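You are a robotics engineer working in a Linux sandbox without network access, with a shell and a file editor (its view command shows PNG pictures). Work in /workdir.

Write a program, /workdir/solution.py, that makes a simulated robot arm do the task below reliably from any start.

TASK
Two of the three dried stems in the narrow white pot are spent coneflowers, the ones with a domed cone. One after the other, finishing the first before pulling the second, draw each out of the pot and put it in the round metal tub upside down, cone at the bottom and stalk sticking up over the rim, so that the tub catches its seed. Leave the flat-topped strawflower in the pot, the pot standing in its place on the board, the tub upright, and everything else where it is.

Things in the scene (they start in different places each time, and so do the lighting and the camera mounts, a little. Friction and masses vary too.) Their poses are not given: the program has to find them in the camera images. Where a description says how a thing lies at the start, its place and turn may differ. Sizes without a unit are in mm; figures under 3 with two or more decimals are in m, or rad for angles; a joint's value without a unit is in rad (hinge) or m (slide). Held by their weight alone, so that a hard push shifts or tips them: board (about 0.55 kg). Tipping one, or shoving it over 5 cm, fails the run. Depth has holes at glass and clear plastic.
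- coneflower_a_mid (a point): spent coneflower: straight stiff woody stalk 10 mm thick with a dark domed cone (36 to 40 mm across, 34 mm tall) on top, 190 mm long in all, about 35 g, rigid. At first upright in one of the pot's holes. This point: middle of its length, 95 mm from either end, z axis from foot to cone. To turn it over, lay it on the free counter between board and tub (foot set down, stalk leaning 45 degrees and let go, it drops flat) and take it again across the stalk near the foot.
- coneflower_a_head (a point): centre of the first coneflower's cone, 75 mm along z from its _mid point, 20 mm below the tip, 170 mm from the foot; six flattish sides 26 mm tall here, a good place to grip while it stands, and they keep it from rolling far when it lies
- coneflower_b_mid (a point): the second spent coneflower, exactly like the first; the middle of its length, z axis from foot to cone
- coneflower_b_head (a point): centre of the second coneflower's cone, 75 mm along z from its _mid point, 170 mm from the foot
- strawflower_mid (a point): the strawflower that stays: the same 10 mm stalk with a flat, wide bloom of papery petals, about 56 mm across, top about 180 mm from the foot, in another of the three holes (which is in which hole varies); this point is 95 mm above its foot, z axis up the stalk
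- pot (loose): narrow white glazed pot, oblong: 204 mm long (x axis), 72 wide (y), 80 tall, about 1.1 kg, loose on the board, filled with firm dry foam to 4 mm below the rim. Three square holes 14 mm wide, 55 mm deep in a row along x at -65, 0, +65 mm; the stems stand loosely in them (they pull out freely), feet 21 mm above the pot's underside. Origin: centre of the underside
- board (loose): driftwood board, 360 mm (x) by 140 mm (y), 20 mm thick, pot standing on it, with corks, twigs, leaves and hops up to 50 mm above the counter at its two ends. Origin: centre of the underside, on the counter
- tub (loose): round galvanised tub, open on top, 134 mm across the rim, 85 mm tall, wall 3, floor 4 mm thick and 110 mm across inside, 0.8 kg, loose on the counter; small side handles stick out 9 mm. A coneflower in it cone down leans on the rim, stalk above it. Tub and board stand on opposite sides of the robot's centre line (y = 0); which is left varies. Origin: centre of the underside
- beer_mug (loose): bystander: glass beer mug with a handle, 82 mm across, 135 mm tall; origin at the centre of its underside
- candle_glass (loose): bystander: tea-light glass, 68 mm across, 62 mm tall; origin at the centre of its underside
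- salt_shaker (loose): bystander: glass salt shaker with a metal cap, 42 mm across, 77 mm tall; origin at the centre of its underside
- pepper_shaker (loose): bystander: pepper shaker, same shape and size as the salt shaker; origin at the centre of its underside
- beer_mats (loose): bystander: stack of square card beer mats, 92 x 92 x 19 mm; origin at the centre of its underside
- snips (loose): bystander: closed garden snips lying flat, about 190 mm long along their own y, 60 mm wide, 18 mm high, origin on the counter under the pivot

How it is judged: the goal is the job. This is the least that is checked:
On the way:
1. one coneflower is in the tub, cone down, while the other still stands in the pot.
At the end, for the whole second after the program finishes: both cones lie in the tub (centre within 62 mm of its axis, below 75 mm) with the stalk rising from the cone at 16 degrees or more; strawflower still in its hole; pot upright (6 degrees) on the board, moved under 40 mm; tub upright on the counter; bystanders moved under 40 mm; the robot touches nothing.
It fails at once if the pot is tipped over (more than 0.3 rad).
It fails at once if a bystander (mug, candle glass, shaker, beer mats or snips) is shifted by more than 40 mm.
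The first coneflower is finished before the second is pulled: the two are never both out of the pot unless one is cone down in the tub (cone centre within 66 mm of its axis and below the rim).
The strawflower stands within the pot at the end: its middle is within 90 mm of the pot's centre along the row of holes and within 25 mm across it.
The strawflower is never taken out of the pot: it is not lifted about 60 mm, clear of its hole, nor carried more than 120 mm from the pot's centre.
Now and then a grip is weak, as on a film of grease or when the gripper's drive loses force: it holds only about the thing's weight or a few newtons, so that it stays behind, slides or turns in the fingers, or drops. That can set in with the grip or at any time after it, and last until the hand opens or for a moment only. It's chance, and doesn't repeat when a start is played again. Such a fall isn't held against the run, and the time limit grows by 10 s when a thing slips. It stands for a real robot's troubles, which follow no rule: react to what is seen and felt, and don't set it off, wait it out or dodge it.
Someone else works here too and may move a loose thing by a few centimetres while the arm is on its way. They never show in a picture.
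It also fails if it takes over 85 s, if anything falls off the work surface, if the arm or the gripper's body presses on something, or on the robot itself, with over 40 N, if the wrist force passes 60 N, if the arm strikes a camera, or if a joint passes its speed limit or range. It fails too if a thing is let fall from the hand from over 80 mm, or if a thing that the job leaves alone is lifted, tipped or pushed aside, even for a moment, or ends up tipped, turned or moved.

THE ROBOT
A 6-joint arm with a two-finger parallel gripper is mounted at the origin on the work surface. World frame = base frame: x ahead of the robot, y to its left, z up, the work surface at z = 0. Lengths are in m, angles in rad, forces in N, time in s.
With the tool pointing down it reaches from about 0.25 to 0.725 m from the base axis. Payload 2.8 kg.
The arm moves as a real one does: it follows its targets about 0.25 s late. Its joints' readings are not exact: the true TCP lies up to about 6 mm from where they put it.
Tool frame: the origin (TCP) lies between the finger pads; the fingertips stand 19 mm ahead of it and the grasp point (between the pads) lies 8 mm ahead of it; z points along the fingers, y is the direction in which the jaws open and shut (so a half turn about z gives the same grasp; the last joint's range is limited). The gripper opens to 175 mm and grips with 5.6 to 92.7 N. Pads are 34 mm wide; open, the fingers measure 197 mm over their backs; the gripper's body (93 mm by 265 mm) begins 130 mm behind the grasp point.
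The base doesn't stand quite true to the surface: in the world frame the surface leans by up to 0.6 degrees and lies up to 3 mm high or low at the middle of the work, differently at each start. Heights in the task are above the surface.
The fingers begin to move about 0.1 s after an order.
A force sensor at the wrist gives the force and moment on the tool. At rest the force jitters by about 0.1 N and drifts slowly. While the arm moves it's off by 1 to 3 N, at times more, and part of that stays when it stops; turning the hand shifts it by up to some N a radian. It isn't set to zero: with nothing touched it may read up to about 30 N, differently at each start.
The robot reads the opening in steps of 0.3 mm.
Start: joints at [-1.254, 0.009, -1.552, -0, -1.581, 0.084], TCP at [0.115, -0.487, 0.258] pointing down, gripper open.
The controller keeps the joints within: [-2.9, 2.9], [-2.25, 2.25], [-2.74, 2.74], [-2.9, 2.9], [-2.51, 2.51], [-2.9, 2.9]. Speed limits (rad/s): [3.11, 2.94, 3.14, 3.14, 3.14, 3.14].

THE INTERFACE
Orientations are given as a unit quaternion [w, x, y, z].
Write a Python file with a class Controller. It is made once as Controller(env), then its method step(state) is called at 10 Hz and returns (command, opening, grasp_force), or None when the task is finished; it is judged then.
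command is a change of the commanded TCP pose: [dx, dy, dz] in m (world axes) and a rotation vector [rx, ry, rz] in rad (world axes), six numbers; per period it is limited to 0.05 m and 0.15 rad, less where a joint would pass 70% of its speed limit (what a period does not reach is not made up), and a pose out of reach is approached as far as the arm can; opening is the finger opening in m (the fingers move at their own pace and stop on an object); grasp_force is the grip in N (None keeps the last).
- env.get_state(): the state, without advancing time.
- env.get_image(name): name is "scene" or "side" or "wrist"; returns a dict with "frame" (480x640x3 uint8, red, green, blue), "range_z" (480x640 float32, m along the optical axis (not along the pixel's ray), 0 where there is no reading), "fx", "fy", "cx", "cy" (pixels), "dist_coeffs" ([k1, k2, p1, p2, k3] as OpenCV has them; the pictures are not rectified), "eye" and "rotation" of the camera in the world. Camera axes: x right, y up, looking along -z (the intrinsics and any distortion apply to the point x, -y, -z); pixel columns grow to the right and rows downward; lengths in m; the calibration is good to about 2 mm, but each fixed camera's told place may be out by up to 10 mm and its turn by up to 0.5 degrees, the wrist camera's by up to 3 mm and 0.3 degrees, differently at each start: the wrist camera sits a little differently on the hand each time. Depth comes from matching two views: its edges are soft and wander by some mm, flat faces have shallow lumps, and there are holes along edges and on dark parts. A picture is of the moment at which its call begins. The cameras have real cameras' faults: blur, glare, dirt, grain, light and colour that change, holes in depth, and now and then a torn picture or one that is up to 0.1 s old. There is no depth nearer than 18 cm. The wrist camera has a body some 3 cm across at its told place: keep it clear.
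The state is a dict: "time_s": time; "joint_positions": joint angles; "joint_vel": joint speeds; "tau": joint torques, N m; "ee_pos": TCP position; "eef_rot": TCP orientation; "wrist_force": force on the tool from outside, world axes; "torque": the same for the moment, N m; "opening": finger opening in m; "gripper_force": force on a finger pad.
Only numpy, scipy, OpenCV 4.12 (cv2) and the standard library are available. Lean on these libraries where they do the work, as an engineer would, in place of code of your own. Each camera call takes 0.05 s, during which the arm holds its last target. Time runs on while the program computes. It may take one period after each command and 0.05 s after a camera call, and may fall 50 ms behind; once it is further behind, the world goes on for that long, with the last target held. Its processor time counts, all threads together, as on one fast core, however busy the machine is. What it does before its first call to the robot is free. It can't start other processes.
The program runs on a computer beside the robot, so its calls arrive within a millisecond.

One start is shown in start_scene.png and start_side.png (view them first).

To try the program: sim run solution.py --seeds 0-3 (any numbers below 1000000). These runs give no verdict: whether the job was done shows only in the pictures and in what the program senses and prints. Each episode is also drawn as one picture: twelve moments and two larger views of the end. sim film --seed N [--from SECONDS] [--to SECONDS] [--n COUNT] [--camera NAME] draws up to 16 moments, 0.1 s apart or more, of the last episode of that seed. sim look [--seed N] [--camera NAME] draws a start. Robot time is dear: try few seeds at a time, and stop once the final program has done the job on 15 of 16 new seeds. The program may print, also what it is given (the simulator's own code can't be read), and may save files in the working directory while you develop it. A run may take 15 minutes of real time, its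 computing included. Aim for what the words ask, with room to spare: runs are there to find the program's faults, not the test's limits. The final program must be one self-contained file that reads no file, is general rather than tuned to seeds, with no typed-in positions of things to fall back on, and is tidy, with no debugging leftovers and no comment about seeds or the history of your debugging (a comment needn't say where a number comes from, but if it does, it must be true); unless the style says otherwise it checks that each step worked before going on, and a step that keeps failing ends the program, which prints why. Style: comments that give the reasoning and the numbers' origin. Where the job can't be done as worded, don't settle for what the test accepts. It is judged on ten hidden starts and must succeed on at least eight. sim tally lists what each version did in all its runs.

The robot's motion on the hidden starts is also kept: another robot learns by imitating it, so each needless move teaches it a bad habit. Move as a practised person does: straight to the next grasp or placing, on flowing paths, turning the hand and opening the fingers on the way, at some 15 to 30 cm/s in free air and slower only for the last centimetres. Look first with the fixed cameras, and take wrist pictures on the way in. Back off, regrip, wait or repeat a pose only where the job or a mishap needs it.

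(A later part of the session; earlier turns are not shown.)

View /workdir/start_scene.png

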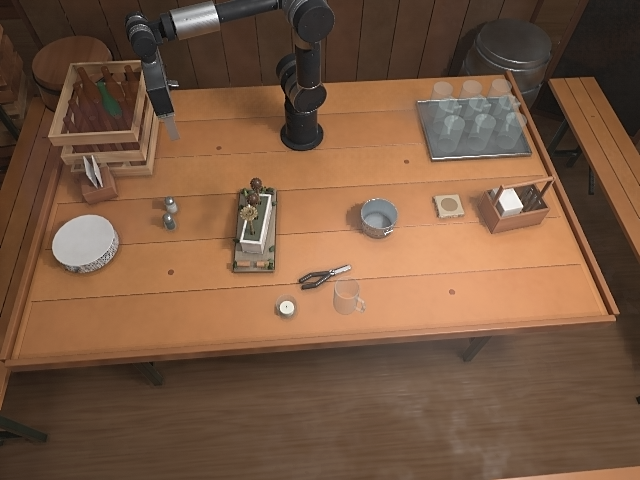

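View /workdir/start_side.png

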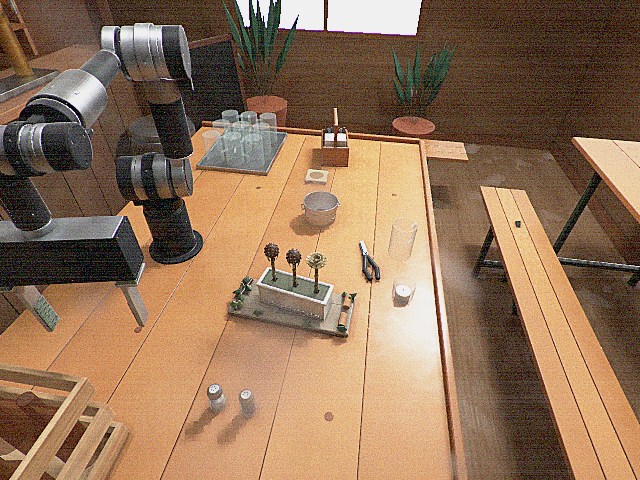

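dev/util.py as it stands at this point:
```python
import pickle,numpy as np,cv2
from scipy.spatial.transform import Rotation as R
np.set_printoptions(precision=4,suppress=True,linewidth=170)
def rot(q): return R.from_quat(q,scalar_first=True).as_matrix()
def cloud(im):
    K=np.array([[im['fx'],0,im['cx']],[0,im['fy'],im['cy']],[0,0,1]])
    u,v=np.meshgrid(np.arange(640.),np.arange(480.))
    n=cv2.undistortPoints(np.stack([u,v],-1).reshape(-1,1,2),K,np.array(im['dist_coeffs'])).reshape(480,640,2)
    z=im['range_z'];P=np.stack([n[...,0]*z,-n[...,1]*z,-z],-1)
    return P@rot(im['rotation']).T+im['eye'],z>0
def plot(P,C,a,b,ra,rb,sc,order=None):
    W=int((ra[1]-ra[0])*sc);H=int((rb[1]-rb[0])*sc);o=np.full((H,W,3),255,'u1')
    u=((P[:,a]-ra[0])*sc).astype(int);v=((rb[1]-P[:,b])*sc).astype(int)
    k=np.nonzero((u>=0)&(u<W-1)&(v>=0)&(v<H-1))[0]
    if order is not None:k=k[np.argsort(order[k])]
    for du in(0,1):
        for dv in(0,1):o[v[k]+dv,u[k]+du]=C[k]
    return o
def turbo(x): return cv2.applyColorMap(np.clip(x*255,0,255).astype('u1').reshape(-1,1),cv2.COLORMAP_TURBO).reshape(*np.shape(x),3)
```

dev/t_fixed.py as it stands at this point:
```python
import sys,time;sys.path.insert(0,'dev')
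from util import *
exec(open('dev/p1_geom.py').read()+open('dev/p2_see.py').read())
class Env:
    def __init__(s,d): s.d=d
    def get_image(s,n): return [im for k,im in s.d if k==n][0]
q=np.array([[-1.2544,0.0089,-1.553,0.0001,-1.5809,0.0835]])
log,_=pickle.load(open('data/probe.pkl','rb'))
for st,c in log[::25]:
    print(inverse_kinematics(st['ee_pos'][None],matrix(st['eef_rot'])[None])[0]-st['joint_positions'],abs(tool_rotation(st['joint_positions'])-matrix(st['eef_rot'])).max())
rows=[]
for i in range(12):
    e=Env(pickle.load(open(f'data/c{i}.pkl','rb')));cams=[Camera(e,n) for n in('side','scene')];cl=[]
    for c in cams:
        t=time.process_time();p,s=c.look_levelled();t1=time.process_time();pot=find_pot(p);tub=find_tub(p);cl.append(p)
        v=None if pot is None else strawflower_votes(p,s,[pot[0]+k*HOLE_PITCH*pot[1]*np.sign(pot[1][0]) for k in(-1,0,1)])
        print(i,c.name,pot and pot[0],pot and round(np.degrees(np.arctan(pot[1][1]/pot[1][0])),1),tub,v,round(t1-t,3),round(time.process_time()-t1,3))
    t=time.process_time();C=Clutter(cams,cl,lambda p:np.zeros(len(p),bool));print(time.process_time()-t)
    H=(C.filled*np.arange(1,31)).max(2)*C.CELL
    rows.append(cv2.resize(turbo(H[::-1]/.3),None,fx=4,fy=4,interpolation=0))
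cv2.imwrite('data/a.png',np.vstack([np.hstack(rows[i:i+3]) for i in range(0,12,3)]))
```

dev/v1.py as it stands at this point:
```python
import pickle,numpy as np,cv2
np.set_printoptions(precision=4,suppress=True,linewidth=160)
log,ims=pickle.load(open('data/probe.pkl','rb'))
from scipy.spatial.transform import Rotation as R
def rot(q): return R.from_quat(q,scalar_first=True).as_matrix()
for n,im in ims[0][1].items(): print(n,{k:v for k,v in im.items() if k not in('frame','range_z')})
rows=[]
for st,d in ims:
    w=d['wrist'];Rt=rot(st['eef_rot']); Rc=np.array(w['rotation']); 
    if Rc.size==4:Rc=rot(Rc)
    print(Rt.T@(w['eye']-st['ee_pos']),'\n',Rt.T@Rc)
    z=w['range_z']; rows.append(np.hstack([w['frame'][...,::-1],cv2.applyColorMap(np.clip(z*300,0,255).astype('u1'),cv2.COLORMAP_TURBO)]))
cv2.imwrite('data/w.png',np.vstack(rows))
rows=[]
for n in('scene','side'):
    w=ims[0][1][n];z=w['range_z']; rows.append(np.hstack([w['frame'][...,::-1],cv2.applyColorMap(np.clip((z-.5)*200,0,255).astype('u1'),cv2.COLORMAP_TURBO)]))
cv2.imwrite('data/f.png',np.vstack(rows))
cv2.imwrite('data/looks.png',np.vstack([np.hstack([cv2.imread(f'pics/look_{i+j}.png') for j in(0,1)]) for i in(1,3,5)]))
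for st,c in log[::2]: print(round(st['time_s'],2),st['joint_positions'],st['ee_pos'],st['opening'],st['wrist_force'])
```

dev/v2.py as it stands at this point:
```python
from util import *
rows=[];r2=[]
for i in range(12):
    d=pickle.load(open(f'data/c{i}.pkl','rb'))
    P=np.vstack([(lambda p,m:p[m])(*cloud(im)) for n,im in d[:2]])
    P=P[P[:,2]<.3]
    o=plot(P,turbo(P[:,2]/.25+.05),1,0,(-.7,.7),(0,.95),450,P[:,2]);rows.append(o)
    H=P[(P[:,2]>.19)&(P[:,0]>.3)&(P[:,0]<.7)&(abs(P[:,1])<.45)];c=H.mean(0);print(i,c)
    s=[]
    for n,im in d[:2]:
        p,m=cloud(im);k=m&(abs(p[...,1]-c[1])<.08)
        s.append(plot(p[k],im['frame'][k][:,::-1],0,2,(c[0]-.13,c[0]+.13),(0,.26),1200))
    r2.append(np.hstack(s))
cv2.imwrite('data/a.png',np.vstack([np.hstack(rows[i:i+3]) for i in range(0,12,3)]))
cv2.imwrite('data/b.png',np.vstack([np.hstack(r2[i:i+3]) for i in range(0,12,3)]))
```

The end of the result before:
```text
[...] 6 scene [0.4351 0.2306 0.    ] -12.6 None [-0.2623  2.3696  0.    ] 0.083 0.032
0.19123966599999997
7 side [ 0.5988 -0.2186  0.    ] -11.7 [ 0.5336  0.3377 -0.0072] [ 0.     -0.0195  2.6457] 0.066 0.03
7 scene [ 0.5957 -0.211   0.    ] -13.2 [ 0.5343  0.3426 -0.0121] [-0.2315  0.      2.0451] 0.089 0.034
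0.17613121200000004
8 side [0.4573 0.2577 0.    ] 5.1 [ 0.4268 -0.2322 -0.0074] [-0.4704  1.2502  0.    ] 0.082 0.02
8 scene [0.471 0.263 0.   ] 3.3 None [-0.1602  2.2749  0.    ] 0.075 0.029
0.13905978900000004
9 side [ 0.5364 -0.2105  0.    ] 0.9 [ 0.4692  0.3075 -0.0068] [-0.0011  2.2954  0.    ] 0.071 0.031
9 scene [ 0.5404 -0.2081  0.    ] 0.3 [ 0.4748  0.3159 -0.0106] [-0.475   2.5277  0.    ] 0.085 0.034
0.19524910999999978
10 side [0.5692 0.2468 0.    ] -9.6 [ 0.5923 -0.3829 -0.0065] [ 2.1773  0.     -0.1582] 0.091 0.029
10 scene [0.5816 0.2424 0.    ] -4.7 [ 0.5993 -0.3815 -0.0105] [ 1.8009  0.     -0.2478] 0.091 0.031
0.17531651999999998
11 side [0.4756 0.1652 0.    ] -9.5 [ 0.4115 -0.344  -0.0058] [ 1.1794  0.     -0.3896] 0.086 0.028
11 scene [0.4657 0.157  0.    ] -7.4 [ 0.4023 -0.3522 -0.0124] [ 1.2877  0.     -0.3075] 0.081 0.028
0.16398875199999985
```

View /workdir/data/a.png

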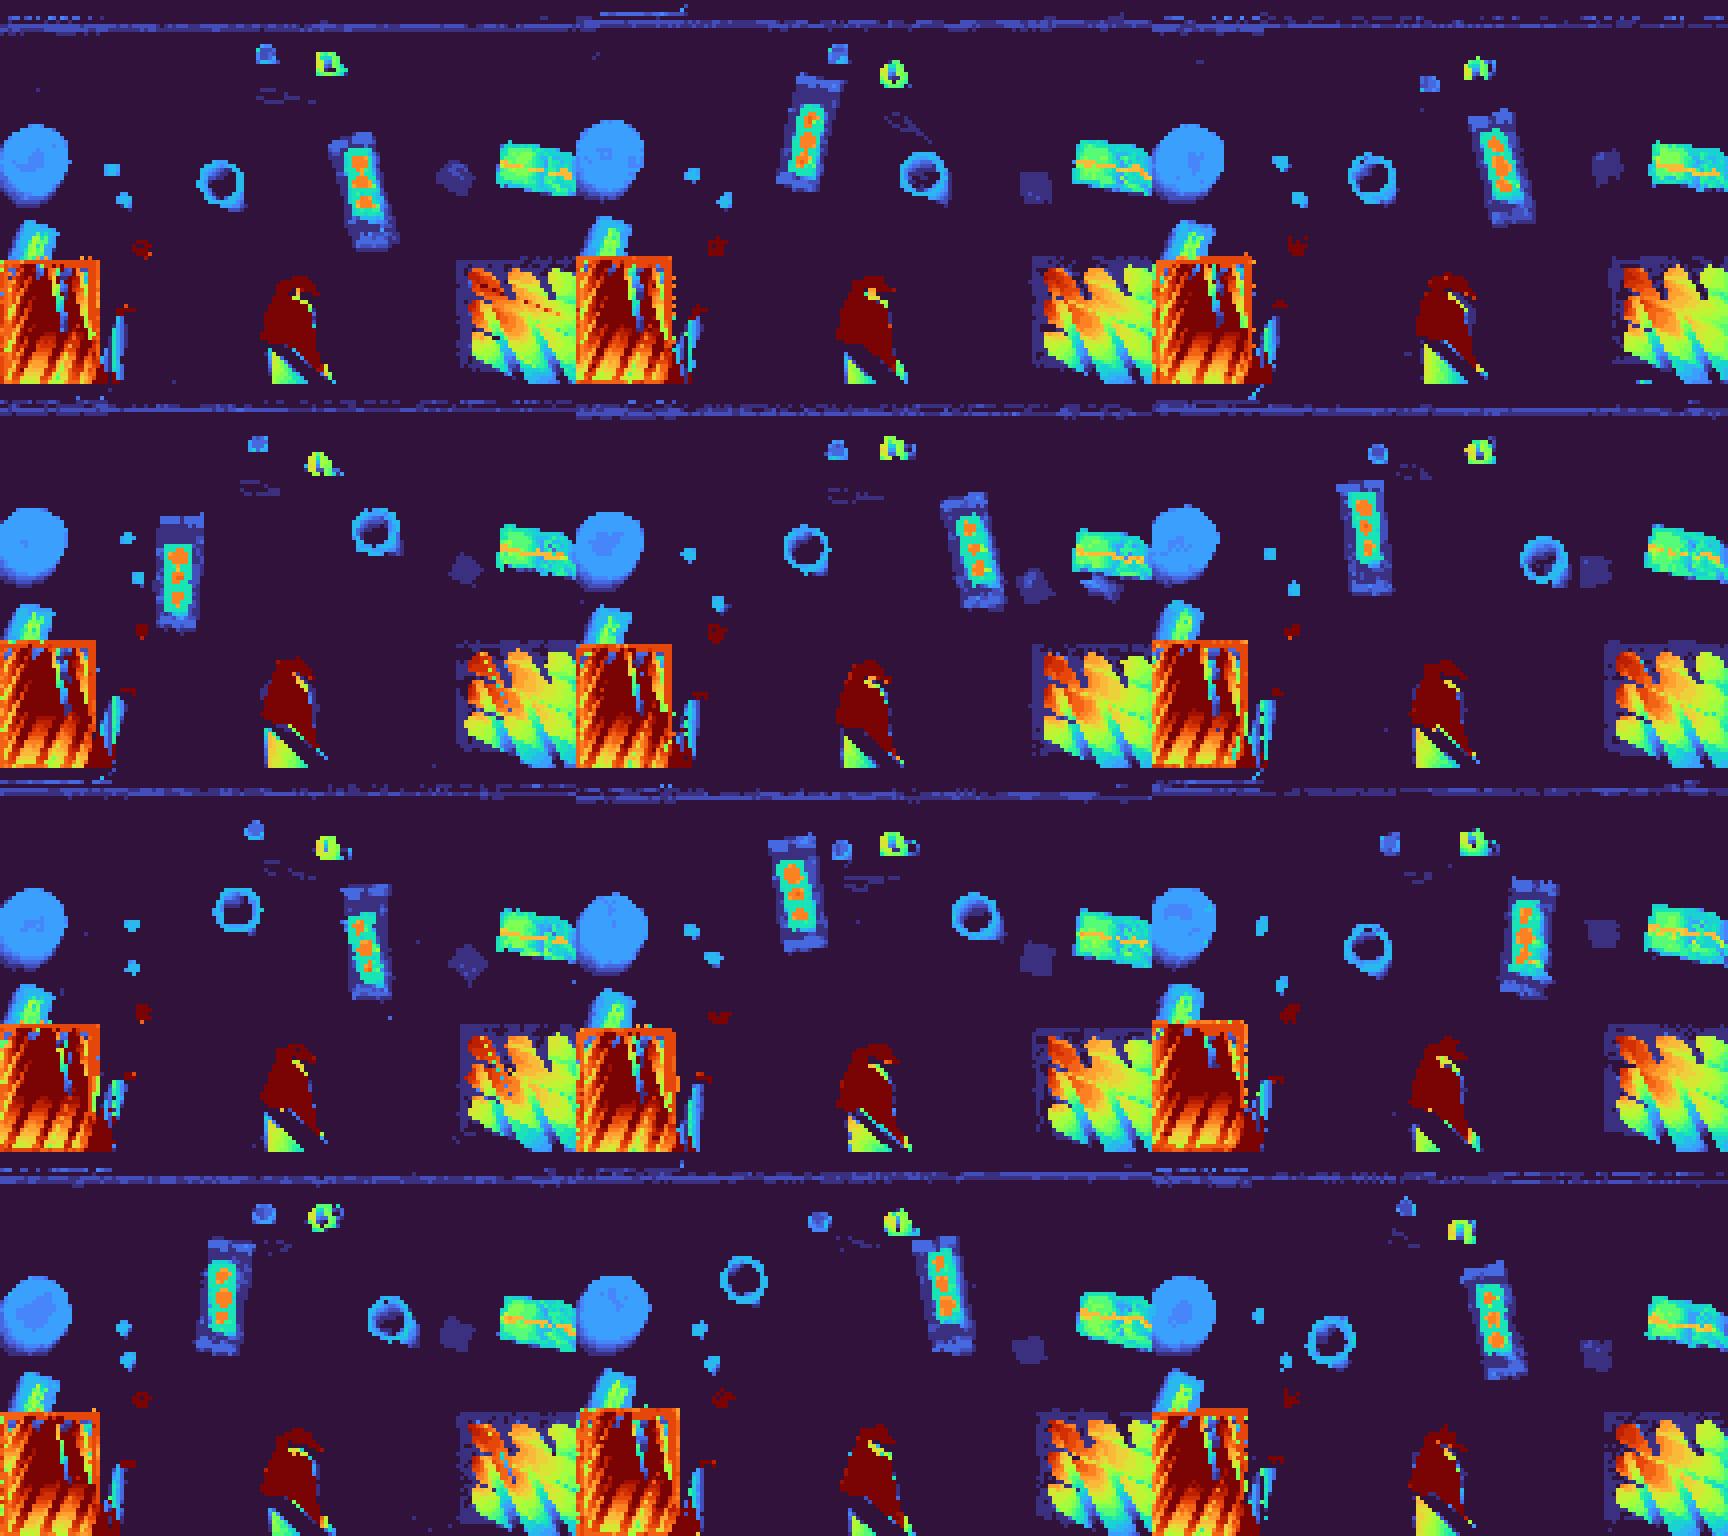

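```bash
cd /workdir; cat > dev/p3_plan.py <<'E'

# ---------------------------------------------------------------- planning

class Pose(NamedTuple):
    pos: np.ndarray
    rot: np.ndarray
    q: np.ndarray


class Path(NamedTuple):
    """Poses one period apart."""
    pos: np.ndarray
    rot: np.ndarray
    left: int  # step at which the straight way out ends
    gate: int  # step at which the straight way in begins


class World:
    """What is known of the scene, and the room it leaves the robot."""

    def __init__(self, pot, row, standing, straw, tub):
        self.pot, self.row = pot, row
        self.standing = standing  # hole -> Stem
        self.straw = straw  # the strawflower's hole
        self.tub = tub
        self.done = []  # stems in the tub, relative to it
        self.clutter = None

    def cones(self):
        return [hole for hole in self.standing if hole != self.straw]

    def pot_distance(self, points):
        frame = triad(self.row, np.cross(UP, self.row)).astype(points.dtype)
        d = (points - self.pot.astype(points.dtype)) @ frame
        over = np.maximum(abs(d) - np.r_[POT_HALF, POT_TOP].astype(points.dtype), 0)
        return norm(over)

    def distance(self, points, skip=None):
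        """Distance to the pot, the tub and the stems but the one in hole skip."""
        d = np.minimum(self.pot_distance(points), tub_wall_distance(points, self.tub) - 0.002)
        for hole, stem in self.standing.items():
            if hole != skip:
                radius = BLOOM_R + 0.004 if hole == self.straw else CONE_R
                d = np.minimum(d, stem.distance(points, radius))
        for stem in self.done:
            d = np.minimum(d, stem.moved(self.tub).distance(points))
        return d

    def cost(self, pos, rot, tip, skip=None, margin=0.0, clutter=None):
        """Joints and a cost for each pose: infinite if it is unusable.

        tip is the balls of the fingers and their load, which may come within
        margin of things. The rest of the robot keeps 12 mm off at the least,
        and more where it can, since things may be nudged while it moves.
        """
        q, room = inverse_kinematics(pos, rot)
        cost = np.full(len(pos), np.inf)
        ok = np.flatnonzero(room > 0.06)
        points = place_balls(tip, pos[ok], rot[ok])
        near = np.minimum(self.distance(points, skip), (clutter or self.clutter).distance(points))
        small = (near - tip[:, 3]).min(1) - np.broadcast_to(margin, len(pos))[ok]
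        ok, small = ok[small > 0], small[small > 0]
        arm, radii = arm_balls(q[ok])
        body = place_balls(BODY_BALLS, pos[ok], rot[ok])
        points = np.concatenate([body, arm], 1)
        # The coarse map of the clutter gets 10 mm more than the known shapes.
        near = np.minimum.reduce([self.distance(points), points[..., 2],
                                  self.clutter.distance(points) - 0.01])
        big = (near - np.r_[BODY_BALLS[:, 3], radii]).min(1)
        column = norm(body[..., :2]) - BODY_BALLS[:, 3] - 0.12  # the robot's own base
        big = np.minimum(big, column.min(1)) - 0.012

        def short_of(value, wanted):
            return np.maximum(1 - value / wanted, 0) ** 2

        cost[ok] = np.where(big > 0, 3 * short_of(big, 0.04) + 3 * short_of(small, 0.009)
                            + 1.5 * short_of(room[ok], 0.35), np.inf)
        return q, cost


def travel(q_from, q_to):
    """Cost of a move; the heavy joints count most."""
    return norm((q_to - q_from) * [1.0, 1.0, 0.8, 0.5, 0.5, 0.4])


def resting(stem):
    """Where a stem let go in the tub settles (both relative to the tub)."""
    head = np.r_[stem.head[:2], TUB_FLOOR + CONE_R]
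    out = unit(-stem.axis * [1, 1, 0])
    along = head @ out
    run = np.sqrt(max(TUB_R_TOP ** 2 - norm(head[:2]) ** 2 + along ** 2, 1e-4)) - along
    return Stem(head, -unit(out * (run - 0.002) + UP * (TUB_H + 0.006 - head[2])))


DESCENT = 0.075  # straight down into the tub, from the cone at rim height


def placings(world, hold, quick=False):
    """Tool poses that put the held stem in the tub: pos, rot, q and cost.

    The cone goes just above the floor, on the side nearest the hand, and the
    stalk towards the far rim. The first keeps to one side to leave room for
    the second. The steeper the stalk, the further it has to tip onto the rim.
    """
    if world.done:
        aside, slopes = [-0.026, -0.019, -0.008, 0.008, 0.019, 0.026], [42, 48, 54, 60]
    else:
        aside, slopes = [-0.016, 0.016], [40, 45, 52]
    step = 20 if quick else 10
    azimuth, aside, slope, roll = combinations(
        np.radians(np.arange(0, 360, step)), aside, np.radians(slopes),
        [0.0] if quick else np.radians([-15, 0, 15]))
    out = heading(azimuth)
    side = np.cross(UP, out)
    # 32 mm from the axis leaves the cone some 7 mm from the wall.
    head = (-np.sqrt(0.032 ** 2 - aside ** 2)[:, None] * out + aside[:, None] * side
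            + (TUB_FLOOR + CONE_R + 0.005) * UP + world.tub)
    axis = -np.cos(slope)[:, None] * out - np.sin(slope)[:, None] * UP
    jaws = np.cos(roll)[:, None] * side + np.sin(roll)[:, None] * np.cross(axis, side)
    in_tool = triad(hold.axis, np.array([0.0, 1.0, 0.0])).T
    rot, other = triad(axis, jaws) @ in_tool, triad(axis, -jaws) @ in_tool
    rot = np.where((rot[:, 2, 2] < other[:, 2, 2])[:, None, None], rot, other)
    pos = head - rot @ hold.head
    load = stem_balls(hold)
    load[0, 3] -= 0.006  # the cone may brush the wall or the other cone
    q, cost = world.cost(pos, rot, np.vstack([finger_balls(OPEN_RELEASE), load]), margin=0.001)
    cost += 2.0 * (slope - np.radians(40)) + 1.0 * abs(roll)
    ok = np.isfinite(cost)
    return pos[ok], rot[ok], q[ok], cost[ok]


def grasp_pose(stem, jaws, lean, below_head):
    """Tool poses across the stalk, the cone on the wrist camera's side.

    lean tips the fingers from square to the stalk towards its foot.
    """
    rot = triad(np.broadcast_to(stem.axis, np.shape(jaws)), jaws) @ about(1, -lean)
    return stem.at(below_head) - rot @ GRASP_POINT, rot


def best_pairs(world, start, stem, pos, rot, q, cost, kind):
    """Grasps in order of merit, counting the best placing that each allows.

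    Grasps of one kind hold the stem alike, so they share their placings.
    """
    total = cost + travel(start.q, q)
    for k in np.unique(kind[np.isfinite(total)]):
        same = np.flatnonzero((kind == k) & np.isfinite(total))
        _, _, q_to, to_cost = placings(world, stem.to_tool(pos[same[0]], rot[same[0]]), True)
        total[same] += (to_cost + travel(q[same, None], q_to)).min(1, initial=np.inf)
    return [(total[i], Pose(pos[i], rot[i], q[i]))
            for i in np.argsort(total) if np.isfinite(total[i])]


GRIP_BELOW_HEAD = 0.083  # the fingers' lower corner then clears the pot by 8 mm
REACH_IN = 0.08
PULL = HOLE_DEPTH + 0.02


def pot_grasps(world, start, hole):
    """Ways to take a standing stem from either side of the row.

    The turn from upright to leaning in the tub is about 130 degrees, which
    leaves 50 to share between the hand's downward pitch here and at the tub.
    """
    stem = world.standing[hole]
    side, swing, lean = combinations([0, np.pi], np.radians([-30, -20, -10, 0, 10, 20, 30]),
                                     np.radians([10, 15, 20, 25, 30]))
    jaws = heading(np.arctan2(world.row[1], world.row[0]) + side + swing)
    pos, rot = grasp_pose(stem, jaws, lean, GRIP_BELOW_HEAD)
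    tip = finger_balls(OPEN_TAKE)
    q, cost = world.cost(pos, rot, tip, hole)
    for shift in (-REACH_IN * rot[..., 2], PULL * stem.axis):
        cost = cost + 0.3 * world.cost(pos + shift, rot, tip, hole)[1]
    return best_pairs(world, start, stem, pos, rot, q, cost + abs(swing), lean)


def ease(x, ramp):
    """0 to 1 at an even rate, but for ramps of the given share at both ends."""
    x = np.clip(x, 0, 1)
    return (x - ramp / 2 + (np.maximum(ramp - x, 0) ** 2
                            - np.maximum(x - 1 + ramp, 0) ** 2) / (2 * ramp)) / (1 - ramp)


def route(world, start, leave, goal, arrive, tip, skip=None):
    """A flowing path: straight out by leave, a curve, straight in by arrive.

    The hand turns along the curve as it would if the joints moved evenly,
    which keeps every joint in its range. Of a family of arches, and of earlier
    and later turns, the cheapest that is clear is taken (None if none is).
    """
    a, b = start.pos + leave, goal.pos - arrive
    span = norm(b - a)
    bend = min(span / 3, 0.06)
    across = unit(np.cross(UP, b - a))

    def curve(u, rise, sway, begin, end):
        u = u[:, None]
        pos = ((1 - u) ** 3 * a + 3 * u * (1 - u) ** 2 * (a + bend * unit(leave))
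               + 3 * u ** 2 * (1 - u) * (b - bend * unit(arrive)) + u ** 3 * b
               + np.sin(np.pi * u) ** 2 * (rise * UP + sway * across))
        share = ease((u - begin) / (end - begin), 0.3)
        return pos, tool_rotation(start.q + share * (goal.q - start.q))

    def rate(shape):
        pos, rot = curve(np.linspace(0, 1, 25), *shape)
        from_ends = np.minimum(norm(pos - a), norm(pos - b))
        q, cost = world.cost(pos, rot, tip, skip, np.minimum(0.25 * from_ends, 0.025))
        low = (place_balls(tip, pos, rot)[..., 2] - tip[:, 3]).min(1) < 0.2 * from_ends.clip(0, 0.1)
        if abs(np.diff(q, axis=0)).max() > 0.6 or low[1:-1].any():
            return np.inf
        return cost[1:-1].max() + 6 * norm(np.diff(pos, axis=0)).sum()

    shapes = sorted(itertools.product([0, 0.04, 0.09, 0.16], [0, 0.07, -0.07, 0.15, -0.15],
                                      [(0, 1), (0, 0.75), (0.25, 1)]),
                    key=lambda s: np.hypot(s[0], 1.3 * s[1]) + 0.045 * (s[2] != (0, 1)))
    best, best_cost, patience = None, np.inf, 7
    for rise, sway, window in shapes:
        cost = rate((rise, sway, *window))
        if cost < best_cost - 0.1:
            best, best_cost = (rise, sway, *window), cost
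        patience -= best is not None
        if patience == 0 or best_cost < 7 * span + 0.2:
            break
    if best is None:
        return None
    pos, rot = curve(np.linspace(0, 1, 81), *best)
    line = np.linspace(0, 1, 16)[:, None]
    pos = np.vstack([start.pos + line[:-1] * leave, pos, b + line[1:] * arrive])
    rot = np.concatenate([rot[[0] * 15], rot, rot[[-1] * 15]])
    return timed(pos, rot, 15, 95)


def straight(start, shift):
    pos = start.pos + np.linspace(0, 1, 16)[:, None] * shift
    return timed(pos, np.tile(start.rot, (16, 1, 1)), 0, 0)


def timed(pos, rot, left, gate):
    """Pace a row of poses: brisk in free air, slow over the last centimetres."""
    turns = Rotation.from_matrix(rot)
    length = norm(np.diff(pos, axis=0))
    to_go = np.cumsum(length[::-1])[::-1]
    speed = np.minimum.reduce([np.full(len(length), 0.29), 0.05 + 2.0 * to_go,
                               0.10 + 2.0 * np.cumsum(length)])
    joints = abs(np.diff(inverse_kinematics(pos, rot)[0], axis=0)).max(1)
    # 1.25 rad/s for the hand and 1.6 for a joint stay inside what the
    # controller passes in a period, so no part of a command is lost.
    lapse = np.maximum.reduce([length / speed, (turns[1:] * turns[:-1].inv()).magnitude() / 1.25,
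                               joints / 1.6]) + 1e-6
    clock = np.r_[0, np.cumsum(lapse)]
    steps = int(np.ceil(clock[-1] / PERIOD))
    # Averaging the clock over three periods softens the start and the stop.
    ticks = np.convolve(np.pad(np.linspace(0, clock[-1], steps + 1), 2, "edge"),
                        np.ones(3) / 3, "valid")[1:].clip(0, clock[-1])
    return Path(np.column_stack([np.interp(ticks, clock, c) for c in pos.T]),
                spatial.transform.Slerp(clock, turns)(ticks).as_matrix(),
                int(np.searchsorted(ticks, clock[left])), int(np.searchsorted(ticks, clock[gate])))

E
cat > dev/t_plan.py <<'E'
import sys,time;sys.path.insert(0,'dev')
from util import *
exec(open('dev/p1_geom.py').read()+open('dev/p2_see.py').read()+open('dev/p3_plan.py').read())
class Env:
    def __init__(s,d): s.d=d
    def get_image(s,n): return [im for k,im in s.d if k==n][0]
log,_=pickle.load(open('data/probe.pkl','rb'));st=log[0][0]
def desc(p): z=p.rot[:,2];return 'az %4.0f pitch %3.0f q %s'%(np.degrees(np.arctan2(z[1],z[0])),np.degrees(-np.arcsin(z[2])),p.q.round(1))
for i in range(12):
    e=Env(pickle.load(open(f'data/c{i}.pkl','rb')));cams=[Camera(e,n) for n in('side','scene')]
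    cl=[c.look_levelled() for c in cams];p,s=cl[0];pot,row=find_pot(p);tub=find_tub(p)*[1,1,0]
    holes=[pot+k*HOLE_PITCH*row for k in(-1,0,1)];v=strawflower_votes(p,s,holes)
    w=World(pot,row,{k:Stem(h+HEAD_Z*UP,UP) for k,h in enumerate(holes)},int(v.argmax()),tub)
    start=Pose(st['ee_pos'],matrix(st['eef_rot']),st['joint_positions'])
    def ex(p):
        t=(p-start.pos)@start.rot
        return ((w.pot_distance(p*[1,1,0])<.04)&(p[:,2]>.055))|(norm(p[:,:2]-tub[:2])<.11)|((abs(t)<[.08,.17,9]).all(1)&(p[:,2]>.2))
    w.clutter=Clutter(cams,[c[0] for c in cl],ex)
    print('seed',i,pot,tub,w.straw);leave=np.zeros(3)
    for n in range(2):
        t=time.process_time()
        g=sorted([(c,h,p) for h in w.cones() for c,p in pot_grasps(w,start,h)],key=lambda x:x[0]);t1=time.process_time()
        for k,(c,h,p) in enumerate(g[:8]):
            r=route(w,start,leave,p,REACH_IN*p.rot[:,2],finger_balls(OPEN_TAKE),h)
            if r:break
        if not g or not r: print('  NO GRASP',len(g));break
        print('  grasp',h,k,'c %.1f'%c,desc(p),len(r.pos),'zmax %.2f'%r.pos[:,2].max(),'t %.2f %.2f'%(t1-t,time.process_time()-t1))
        t=time.process_time();hold=w.standing.pop(h).to_tool(p.pos,p.rot);start=p
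        P,Rr,Q,C=placings(w,hold);t1=time.process_time()
        for k,j in enumerate(np.argsort(C+travel(start.q,Q))[:8]):
            p=Pose(P[j],Rr[j],Q[j]);r=route(w,start,PULL*UP,p,-DESCENT*UP,np.vstack([finger_balls(.01),stem_balls(hold)]))
            if r:break
        if not r: print('  NO PLACE');break
        s=hold.to_world(p.pos,p.rot).moved(-tub);w.done.append(resting(s))
        print('  place  ',k,'c %.1f'%C[j],desc(p),len(r.pos),'zmax %.2f'%r.pos[:,2].max(),'t %.2f %.2f'%(t1-t,time.process_time()-t1),'slope %.0f->%.0f'%tuple(np.degrees(-np.arcsin([s.axis[2],w.done[-1].axis[2]]))),s.head[:2].round(3),len(P))
        start=p;leave=.06*unit(UP-p.rot[:,2])
E
export OMP_NUM_THREADS=1 OPENBLAS_NUM_THREADS=1; python3 dev/t_plan.py
```

```text
seed 0 [0.4245 0.2194 0.    ] [ 0.424  -0.2194 -0.    ] 2
  grasp 0 0 c 3.5 az   84 pitch  10 q [-0.4  0.3 -2.2  1.2 -1.6 -2.6] 37 zmax 0.26 t 0.05 0.01
  place   0 c 0.5 az -128 pitch  33 q [ 0.1  0.6 -1.7 -0.7 -1.7 -0.8] 37 zmax 0.23 t 0.01 0.10 slope 45->37 [-0.006  0.032] 311
  NO GRASP 0
seed 1 [ 0.5516 -0.1854  0.    ] [ 0.4464  0.1735 -0.    ] 1
  NO GRASP 0
seed 2 [0.4846 0.1795 0.    ] [ 0.4471 -0.2201 -0.    ] 1
  NO GRASP 0
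seed 3 [ 0.3888 -0.3481  0.    ] [ 0.5433  0.2656 -0.    ] 2
  grasp 0 0 c 4.2 az  -99 pitch  15 q [ 0.1  0.3 -2.3 -1.2 -1.5  2.6] 28 zmax 0.31 t 0.04 0.03
  place   0 c 0.5 az   80 pitch  30 q [-0.1  0.3 -1.9  1.2 -1.2  1. ] 38 zmax 0.23 t 0.01 0.01 slope 45->37 [-0.021 -0.025] 248
  NO GRASP 0
seed 4 [0.4813 0.3396 0.    ] [ 0.4828 -0.187  -0.    ] 0
  grasp 2 0 c 3.6 az   78 pitch  15 q [-0.1  0.4 -1.9  1.5 -1.3 -2.3] 41 zmax 0.26 t 0.05 0.01
  place   0 c 0.5 az -110 pitch  30 q [ 0.2  0.6 -1.7 -0.8 -1.6 -0.7] 36 zmax 0.23 t 0.01 0.05 slope 45->37 [-0.006  0.032] 325
  NO GRASP 0
seed 5 [ 0.5441 -0.2345  0.    ] [ 0.4468  0.3162 -0.    ] 2
  grasp 0 0 c 3.7 az  -97 pitch  15 q [ 0.3  0.6 -1.9 -1.1 -1.6  2.5] 31 zmax 0.31 t 0.03 0.02
  place   0 c 0.5 az  120 pitch  30 q [ 0.1  0.6 -1.6  0.9 -1.6  0.9] 37 zmax 0.23 t 0.01 0.07 slope 45->37 [ 0.    -0.032] 282
  NO GRASP 0
seed 6 [0.4302 0.2422 0.    ] [ 0.5532 -0.1599 -0.    ] 1
  NO GRASP 0
seed 7 [ 0.5988 -0.2186  0.    ] [ 0.5336  0.3377 -0.    ] 2
  grasp 0 0 c 3.8 az   58 pitch  20 q [-1.   0.7 -1.4  1.1 -1.7 -2.2] 36 zmax 0.26 t 0.03 0.01
  place   0 c 0.6 az   90 pitch  18 q [-0.   0.6 -1.8  1.3 -1.4  0.8] 39 zmax 0.32 t 0.01 0.02 slope 52->37 [-0.016 -0.028] 266
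  NO GRASP 0
seed 8 [0.4573 0.2577 0.    ] [ 0.4268 -0.2322 -0.    ] 1
  NO GRASP 0
seed 9 [ 0.5364 -0.2105  0.    ] [ 0.4692  0.3075 -0.    ] 1
  NO GRASP 0
seed 10 [0.5692 0.2468 0.    ] [ 0.5923 -0.3829 -0.    ] 0
  grasp 2 0 c 4.2 az   60 pitch  10 q [-0.3  0.5 -1.9  1.6 -1.3 -2.4] 40 zmax 0.26 t 0.03 0.01
  place   0 c 0.4 az -100 pitch  28 q [-0.1  0.7 -1.6 -1.1 -1.3 -0.9] 38 zmax 0.24 t 0.01 0.03 slope 52->37 [-0.011  0.03 ] 245
  NO GRASP 0
seed 11 [0.4756 0.1652 0.    ] [ 0.4115 -0.344  -0.    ] 0
  grasp 2 0 c 3.2 az   81 pitch  15 q [-0.4  0.5 -1.7  1.2 -1.6 -2.3] 37 zmax 0.26 t 0.03 0.00
  place   5 c 0.5 az -120 pitch  30 q [-0.1  0.6 -1.7 -0.9 -1.5 -0.8] 36 zmax 0.23 t 0.01 0.62 slope 45->37 [0.028 0.016] 272
  NO GRASP 0
```

```bash
cd /workdir; python3 - <<'E'
s=open('dev/p3_plan.py').read()
s=s.replace("""    for shift in (-REACH_IN * rot[..., 2], PULL * stem.axis):
        cost = cost + 0.3 * world.cost(pos + shift, rot, tip, hole)[1]
""","""    cost += 0.3 * world.cost(pos - REACH_IN * rot[..., 2], rot, tip, hole)[1]
    cost += 0.3 * world.cost(pos + PULL * stem.axis, rot, finger_balls(2 * STALK_R), hole)[1]
""")
open('dev/p3_plan.py','w').write(s)
E
export OMP_NUM_THREADS=1 OPENBLAS_NUM_THREADS=1; python3 dev/t_plan.py
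```

```text
seed 0 [0.4245 0.2194 0.    ] [ 0.424  -0.2194 -0.    ] 2
  grasp 1 0 c 3.4 az   84 pitch  15 q [-0.4  0.3 -2.1  1.2 -1.6 -2.4] 37 zmax 0.26 t 0.06 0.01
  place   1 c 0.5 az -130 pitch  30 q [ 0.1  0.7 -1.5 -0.7 -1.7 -0.6] 37 zmax 0.23 t 0.01 0.22 slope 45->37 [0.03  0.011] 317
  grasp 0 0 c 3.9 az   84 pitch  10 q [-0.4  0.3 -2.2  1.2 -1.6 -2.6] 37 zmax 0.17 t 0.04 0.03
  place   0 c 0.5 az  -90 pitch  32 q [ 0.3  0.2 -2.2 -1.  -1.3 -0.7] 38 zmax 0.24 t 0.03 0.04 slope 48->36 [-0.008  0.031] 287
seed 1 [ 0.5516 -0.1854  0.    ] [ 0.4464  0.1735 -0.    ] 1
  grasp 0 0 c 4.1 az  -80 pitch  15 q [ 0.4  0.4 -2.1 -1.2 -1.5  2.6] 32 zmax 0.31 t 0.06 0.02
  place   0 c 0.5 az  -60 pitch  30 q [ 1.1  0.4 -2.  -0.8 -1.5 -0.7] 40 zmax 0.23 t 0.01 0.01 slope 45->37 [-0.028  0.016] 314
  grasp 2 0 c 4.1 az  -70 pitch  20 q [ 0.4  0.5 -2.  -1.3 -1.3  2.4] 40 zmax 0.22 t 0.04 0.01
  place   0 c 0.8 az  -70 pitch  16 q [ 1.   0.8 -1.6 -0.9 -1.8 -0.6] 42 zmax 0.24 t 0.02 0.01 slope 54->38 [0.009 0.031] 149
seed 2 [0.4846 0.1795 0.    ] [ 0.4471 -0.2201 -0.    ] 1
  grasp 2 0 c 3.3 az   77 pitch  15 q [-0.4  0.5 -1.8  1.3 -1.5 -2.3] 37 zmax 0.26 t 0.06 0.01
  place   5 c 0.5 az   60 pitch  30 q [-1.   0.5 -1.7  0.9 -1.6  0.8] 40 zmax 0.23 t 0.01 0.66 slope 45->37 [-0.028 -0.016] 258
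  grasp 0 0 c 4.6 az   67 pitch  10 q [-0.5  0.2 -2.3  1.4 -1.5 -2.5] 40 zmax 0.26 t 0.04 0.02
  place   0 c 0.9 az  100 pitch  32 q [-0.8  0.9 -1.   0.6 -2.   0.7] 41 zmax 0.24 t 0.02 0.02 slope 48->36 [ 0.013 -0.029] 159
seed 3 [ 0.3888 -0.3481  0.    ] [ 0.5433  0.2656 -0.    ] 2
  grasp 1 0 c 3.9 az  -99 pitch  15 q [ 0.1  0.4 -2.2 -1.2 -1.5  2.6] 29 zmax 0.26 t 0.05 0.03
  place   0 c 0.5 az   80 pitch  30 q [-0.1  0.3 -1.9  1.2 -1.2  1. ] 37 zmax 0.23 t 0.01 0.01 slope 45->37 [-0.021 -0.025] 248
  grasp 0 0 c 4.5 az -109 pitch  10 q [ 0.1  0.5 -2.1 -1.1 -1.6  2.7] 37 zmax 0.17 t 0.04 0.01
  place   0 c 0.7 az  -23 pitch  30 q [ 1.   0.3 -2.1 -1.3 -1.1 -0.7] 44 zmax 0.24 t 0.02 0.01 slope 48->38 [-0.008  0.031] 159
seed 4 [0.4813 0.3396 0.    ] [ 0.4828 -0.187  -0.    ] 0
  grasp 2 0 c 3.6 az   78 pitch  15 q [-0.1  0.4 -1.9  1.5 -1.3 -2.3] 41 zmax 0.26 t 0.05 0.01
  place   0 c 0.5 az -110 pitch  30 q [ 0.2  0.6 -1.7 -0.8 -1.6 -0.7] 36 zmax 0.23 t 0.01 0.04 slope 45->37 [-0.006  0.032] 325
  grasp 1 0 c 3.6 az   98 pitch  10 q [-0.1  0.6 -1.7  1.3 -1.6 -2.4] 36 zmax 0.17 t 0.04 0.04
  place   3 c 0.9 az -120 pitch  32 q [ 0.1  0.7 -1.5 -0.7 -1.7 -0.7] 38 zmax 0.24 t 0.02 0.59 slope 48->38 [0.029 0.013] 226
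seed 5 [ 0.5441 -0.2345  0.    ] [ 0.4468  0.3162 -0.    ] 2
  grasp 0 0 c 3.7 az  -97 pitch  15 q [ 0.3  0.6 -1.9 -1.1 -1.6  2.5] 31 zmax 0.31 t 0.07 0.02
  place   0 c 0.5 az  120 pitch  30 q [ 0.1  0.6 -1.6  0.9 -1.6  0.9] 37 zmax 0.23 t 0.01 0.08 slope 45->37 [ 0.    -0.032] 282
  grasp 1 0 c 3.5 az  -97 pitch  15 q [ 0.3  0.7 -1.7 -1.1 -1.6  2.4] 35 zmax 0.17 t 0.04 0.04
  place   3 c 1.2 az  130 pitch  27 q [ 0.2  0.8 -1.3  0.9 -1.8  0.9] 38 zmax 0.24 t 0.02 0.53 slope 48->38 [ 0.031 -0.008] 137
seed 6 [0.4302 0.2422 0.    ] [ 0.5532 -0.1599 -0.    ] 1
  grasp 2 0 c 3.5 az   80 pitch  15 q [-0.3  0.4 -2.   1.3 -1.5 -2.4] 38 zmax 0.26 t 0.06 0.01
  place   0 c 0.5 az   40 pitch  23 q [-0.9  0.4 -1.9  1.2 -1.3  0.9] 41 zmax 0.24 t 0.01 0.01 slope 52->37 [-0.032 -0.006] 270
  grasp 0 0 c 3.7 az   80 pitch  10 q [-0.4  0.2 -2.3  1.3 -1.5 -2.6] 41 zmax 0.17 t 0.04 0.01
  place   0 c 0.5 az   60 pitch  26 q [-0.8  0.7 -1.5  1.  -1.6  0.9] 40 zmax 0.24 t 0.02 0.03 slope 54->38 [ 0.004 -0.032] 219
seed 7 [ 0.5988 -0.2186  0.    ] [ 0.5336  0.3377 -0.    ] 2
  grasp 0 0 c 3.8 az   58 pitch  20 q [-1.   0.7 -1.4  1.1 -1.7 -2.2] 36 zmax 0.26 t 0.06 0.01
  place   0 c 0.6 az   90 pitch  18 q [-0.   0.6 -1.8  1.3 -1.4  0.8] 39 zmax 0.32 t 0.01 0.02 slope 52->37 [-0.016 -0.028] 266
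  grasp 1 0 c 4.6 az  -72 pitch  20 q [ 0.3  0.4 -2.  -1.4 -1.3  2.4] 41 zmax 0.18 t 0.04 0.02
  place   0 c 1.0 az  -20 pitch  22 q [ 1.1  0.5 -2.  -1.4 -1.2 -0.7] 43 zmax 0.24 t 0.02 0.01 slope 48->38 [-0.018  0.027] 111
seed 8 [0.4573 0.2577 0.    ] [ 0.4268 -0.2322 -0.    ] 1
  grasp 0 0 c 3.3 az   95 pitch  15 q [-0.3  0.4 -2.   1.1 -1.6 -2.4] 38 zmax 0.26 t 0.06 0.01
  place   0 c 0.5 az -120 pitch  30 q [ 0.1  0.5 -1.8 -0.8 -1.6 -0.6] 37 zmax 0.23 t 0.01 0.10 slope 45->37 [0.    0.032] 334
  grasp 2 0 c 3.4 az   85 pitch  10 q [-0.2  0.6 -1.8  1.3 -1.6 -2.4] 37 zmax 0.17 t 0.05 0.04
  NO PLACE
seed 9 [ 0.5364 -0.2105  0.    ] [ 0.4692  0.3075 -0.    ] 1
  grasp 0 0 c 3.9 az  -89 pitch  15 q [ 0.4  0.5 -2.  -1.1 -1.6  2.5] 31 zmax 0.31 t 0.06 0.02
  place   0 c 0.5 az  110 pitch  30 q [ 0.1  0.5 -1.6  1.  -1.5  0.9] 36 zmax 0.23 t 0.01 0.03 slope 45->37 [-0.006 -0.032] 296
  grasp 2 0 c 3.7 az  -79 pitch  15 q [ 0.3  0.6 -1.8 -1.3 -1.4  2.4] 36 zmax 0.17 t 0.04 0.02
  NO PLACE
seed 10 [0.5692 0.2468 0.    ] [ 0.5923 -0.3829 -0.    ] 0
  grasp 1 0 c 3.5 az   80 pitch  15 q [-0.2  0.5 -1.7  1.3 -1.5 -2.3] 39 zmax 0.26 t 0.06 0.01
  place   0 c 0.5 az -100 pitch  30 q [-0.1  0.7 -1.6 -1.1 -1.3 -0.9] 37 zmax 0.23 t 0.01 0.02 slope 45->37 [-0.011  0.03 ] 258
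  grasp 2 0 c 4.4 az   60 pitch  10 q [-0.3  0.5 -1.9  1.6 -1.3 -2.4] 37 zmax 0.17 t 0.03 0.00
  place   0 c 0.7 az    3 pitch  30 q [-1.   0.4 -1.8  1.4 -0.8  1. ] 42 zmax 0.24 t 0.02 0.01 slope 48->38 [-0.018 -0.027] 169
seed 11 [0.4756 0.1652 0.    ] [ 0.4115 -0.344  -0.    ] 0
  grasp 2 0 c 3.2 az   81 pitch  15 q [-0.4  0.5 -1.7  1.2 -1.6 -2.3] 37 zmax 0.26 t 0.06 0.01
  place   5 c 0.5 az -120 pitch  30 q [-0.1  0.6 -1.7 -0.9 -1.5 -0.8] 36 zmax 0.23 t 0.01 0.74 slope 45->37 [0.028 0.016] 272
  grasp 1 0 c 3.4 az   81 pitch  10 q [-0.5  0.5 -1.9  1.2 -1.6 -2.4] 37 zmax 0.17 t 0.03 0.03
  place   0 c 0.1 az  -10 pitch  38 q [-1.1 -0.2 -2.4  1.2 -0.7  1.4] 47 zmax 0.23 t 0.03 0.00 slope 42->36 [-0.029  0.013] 321
```

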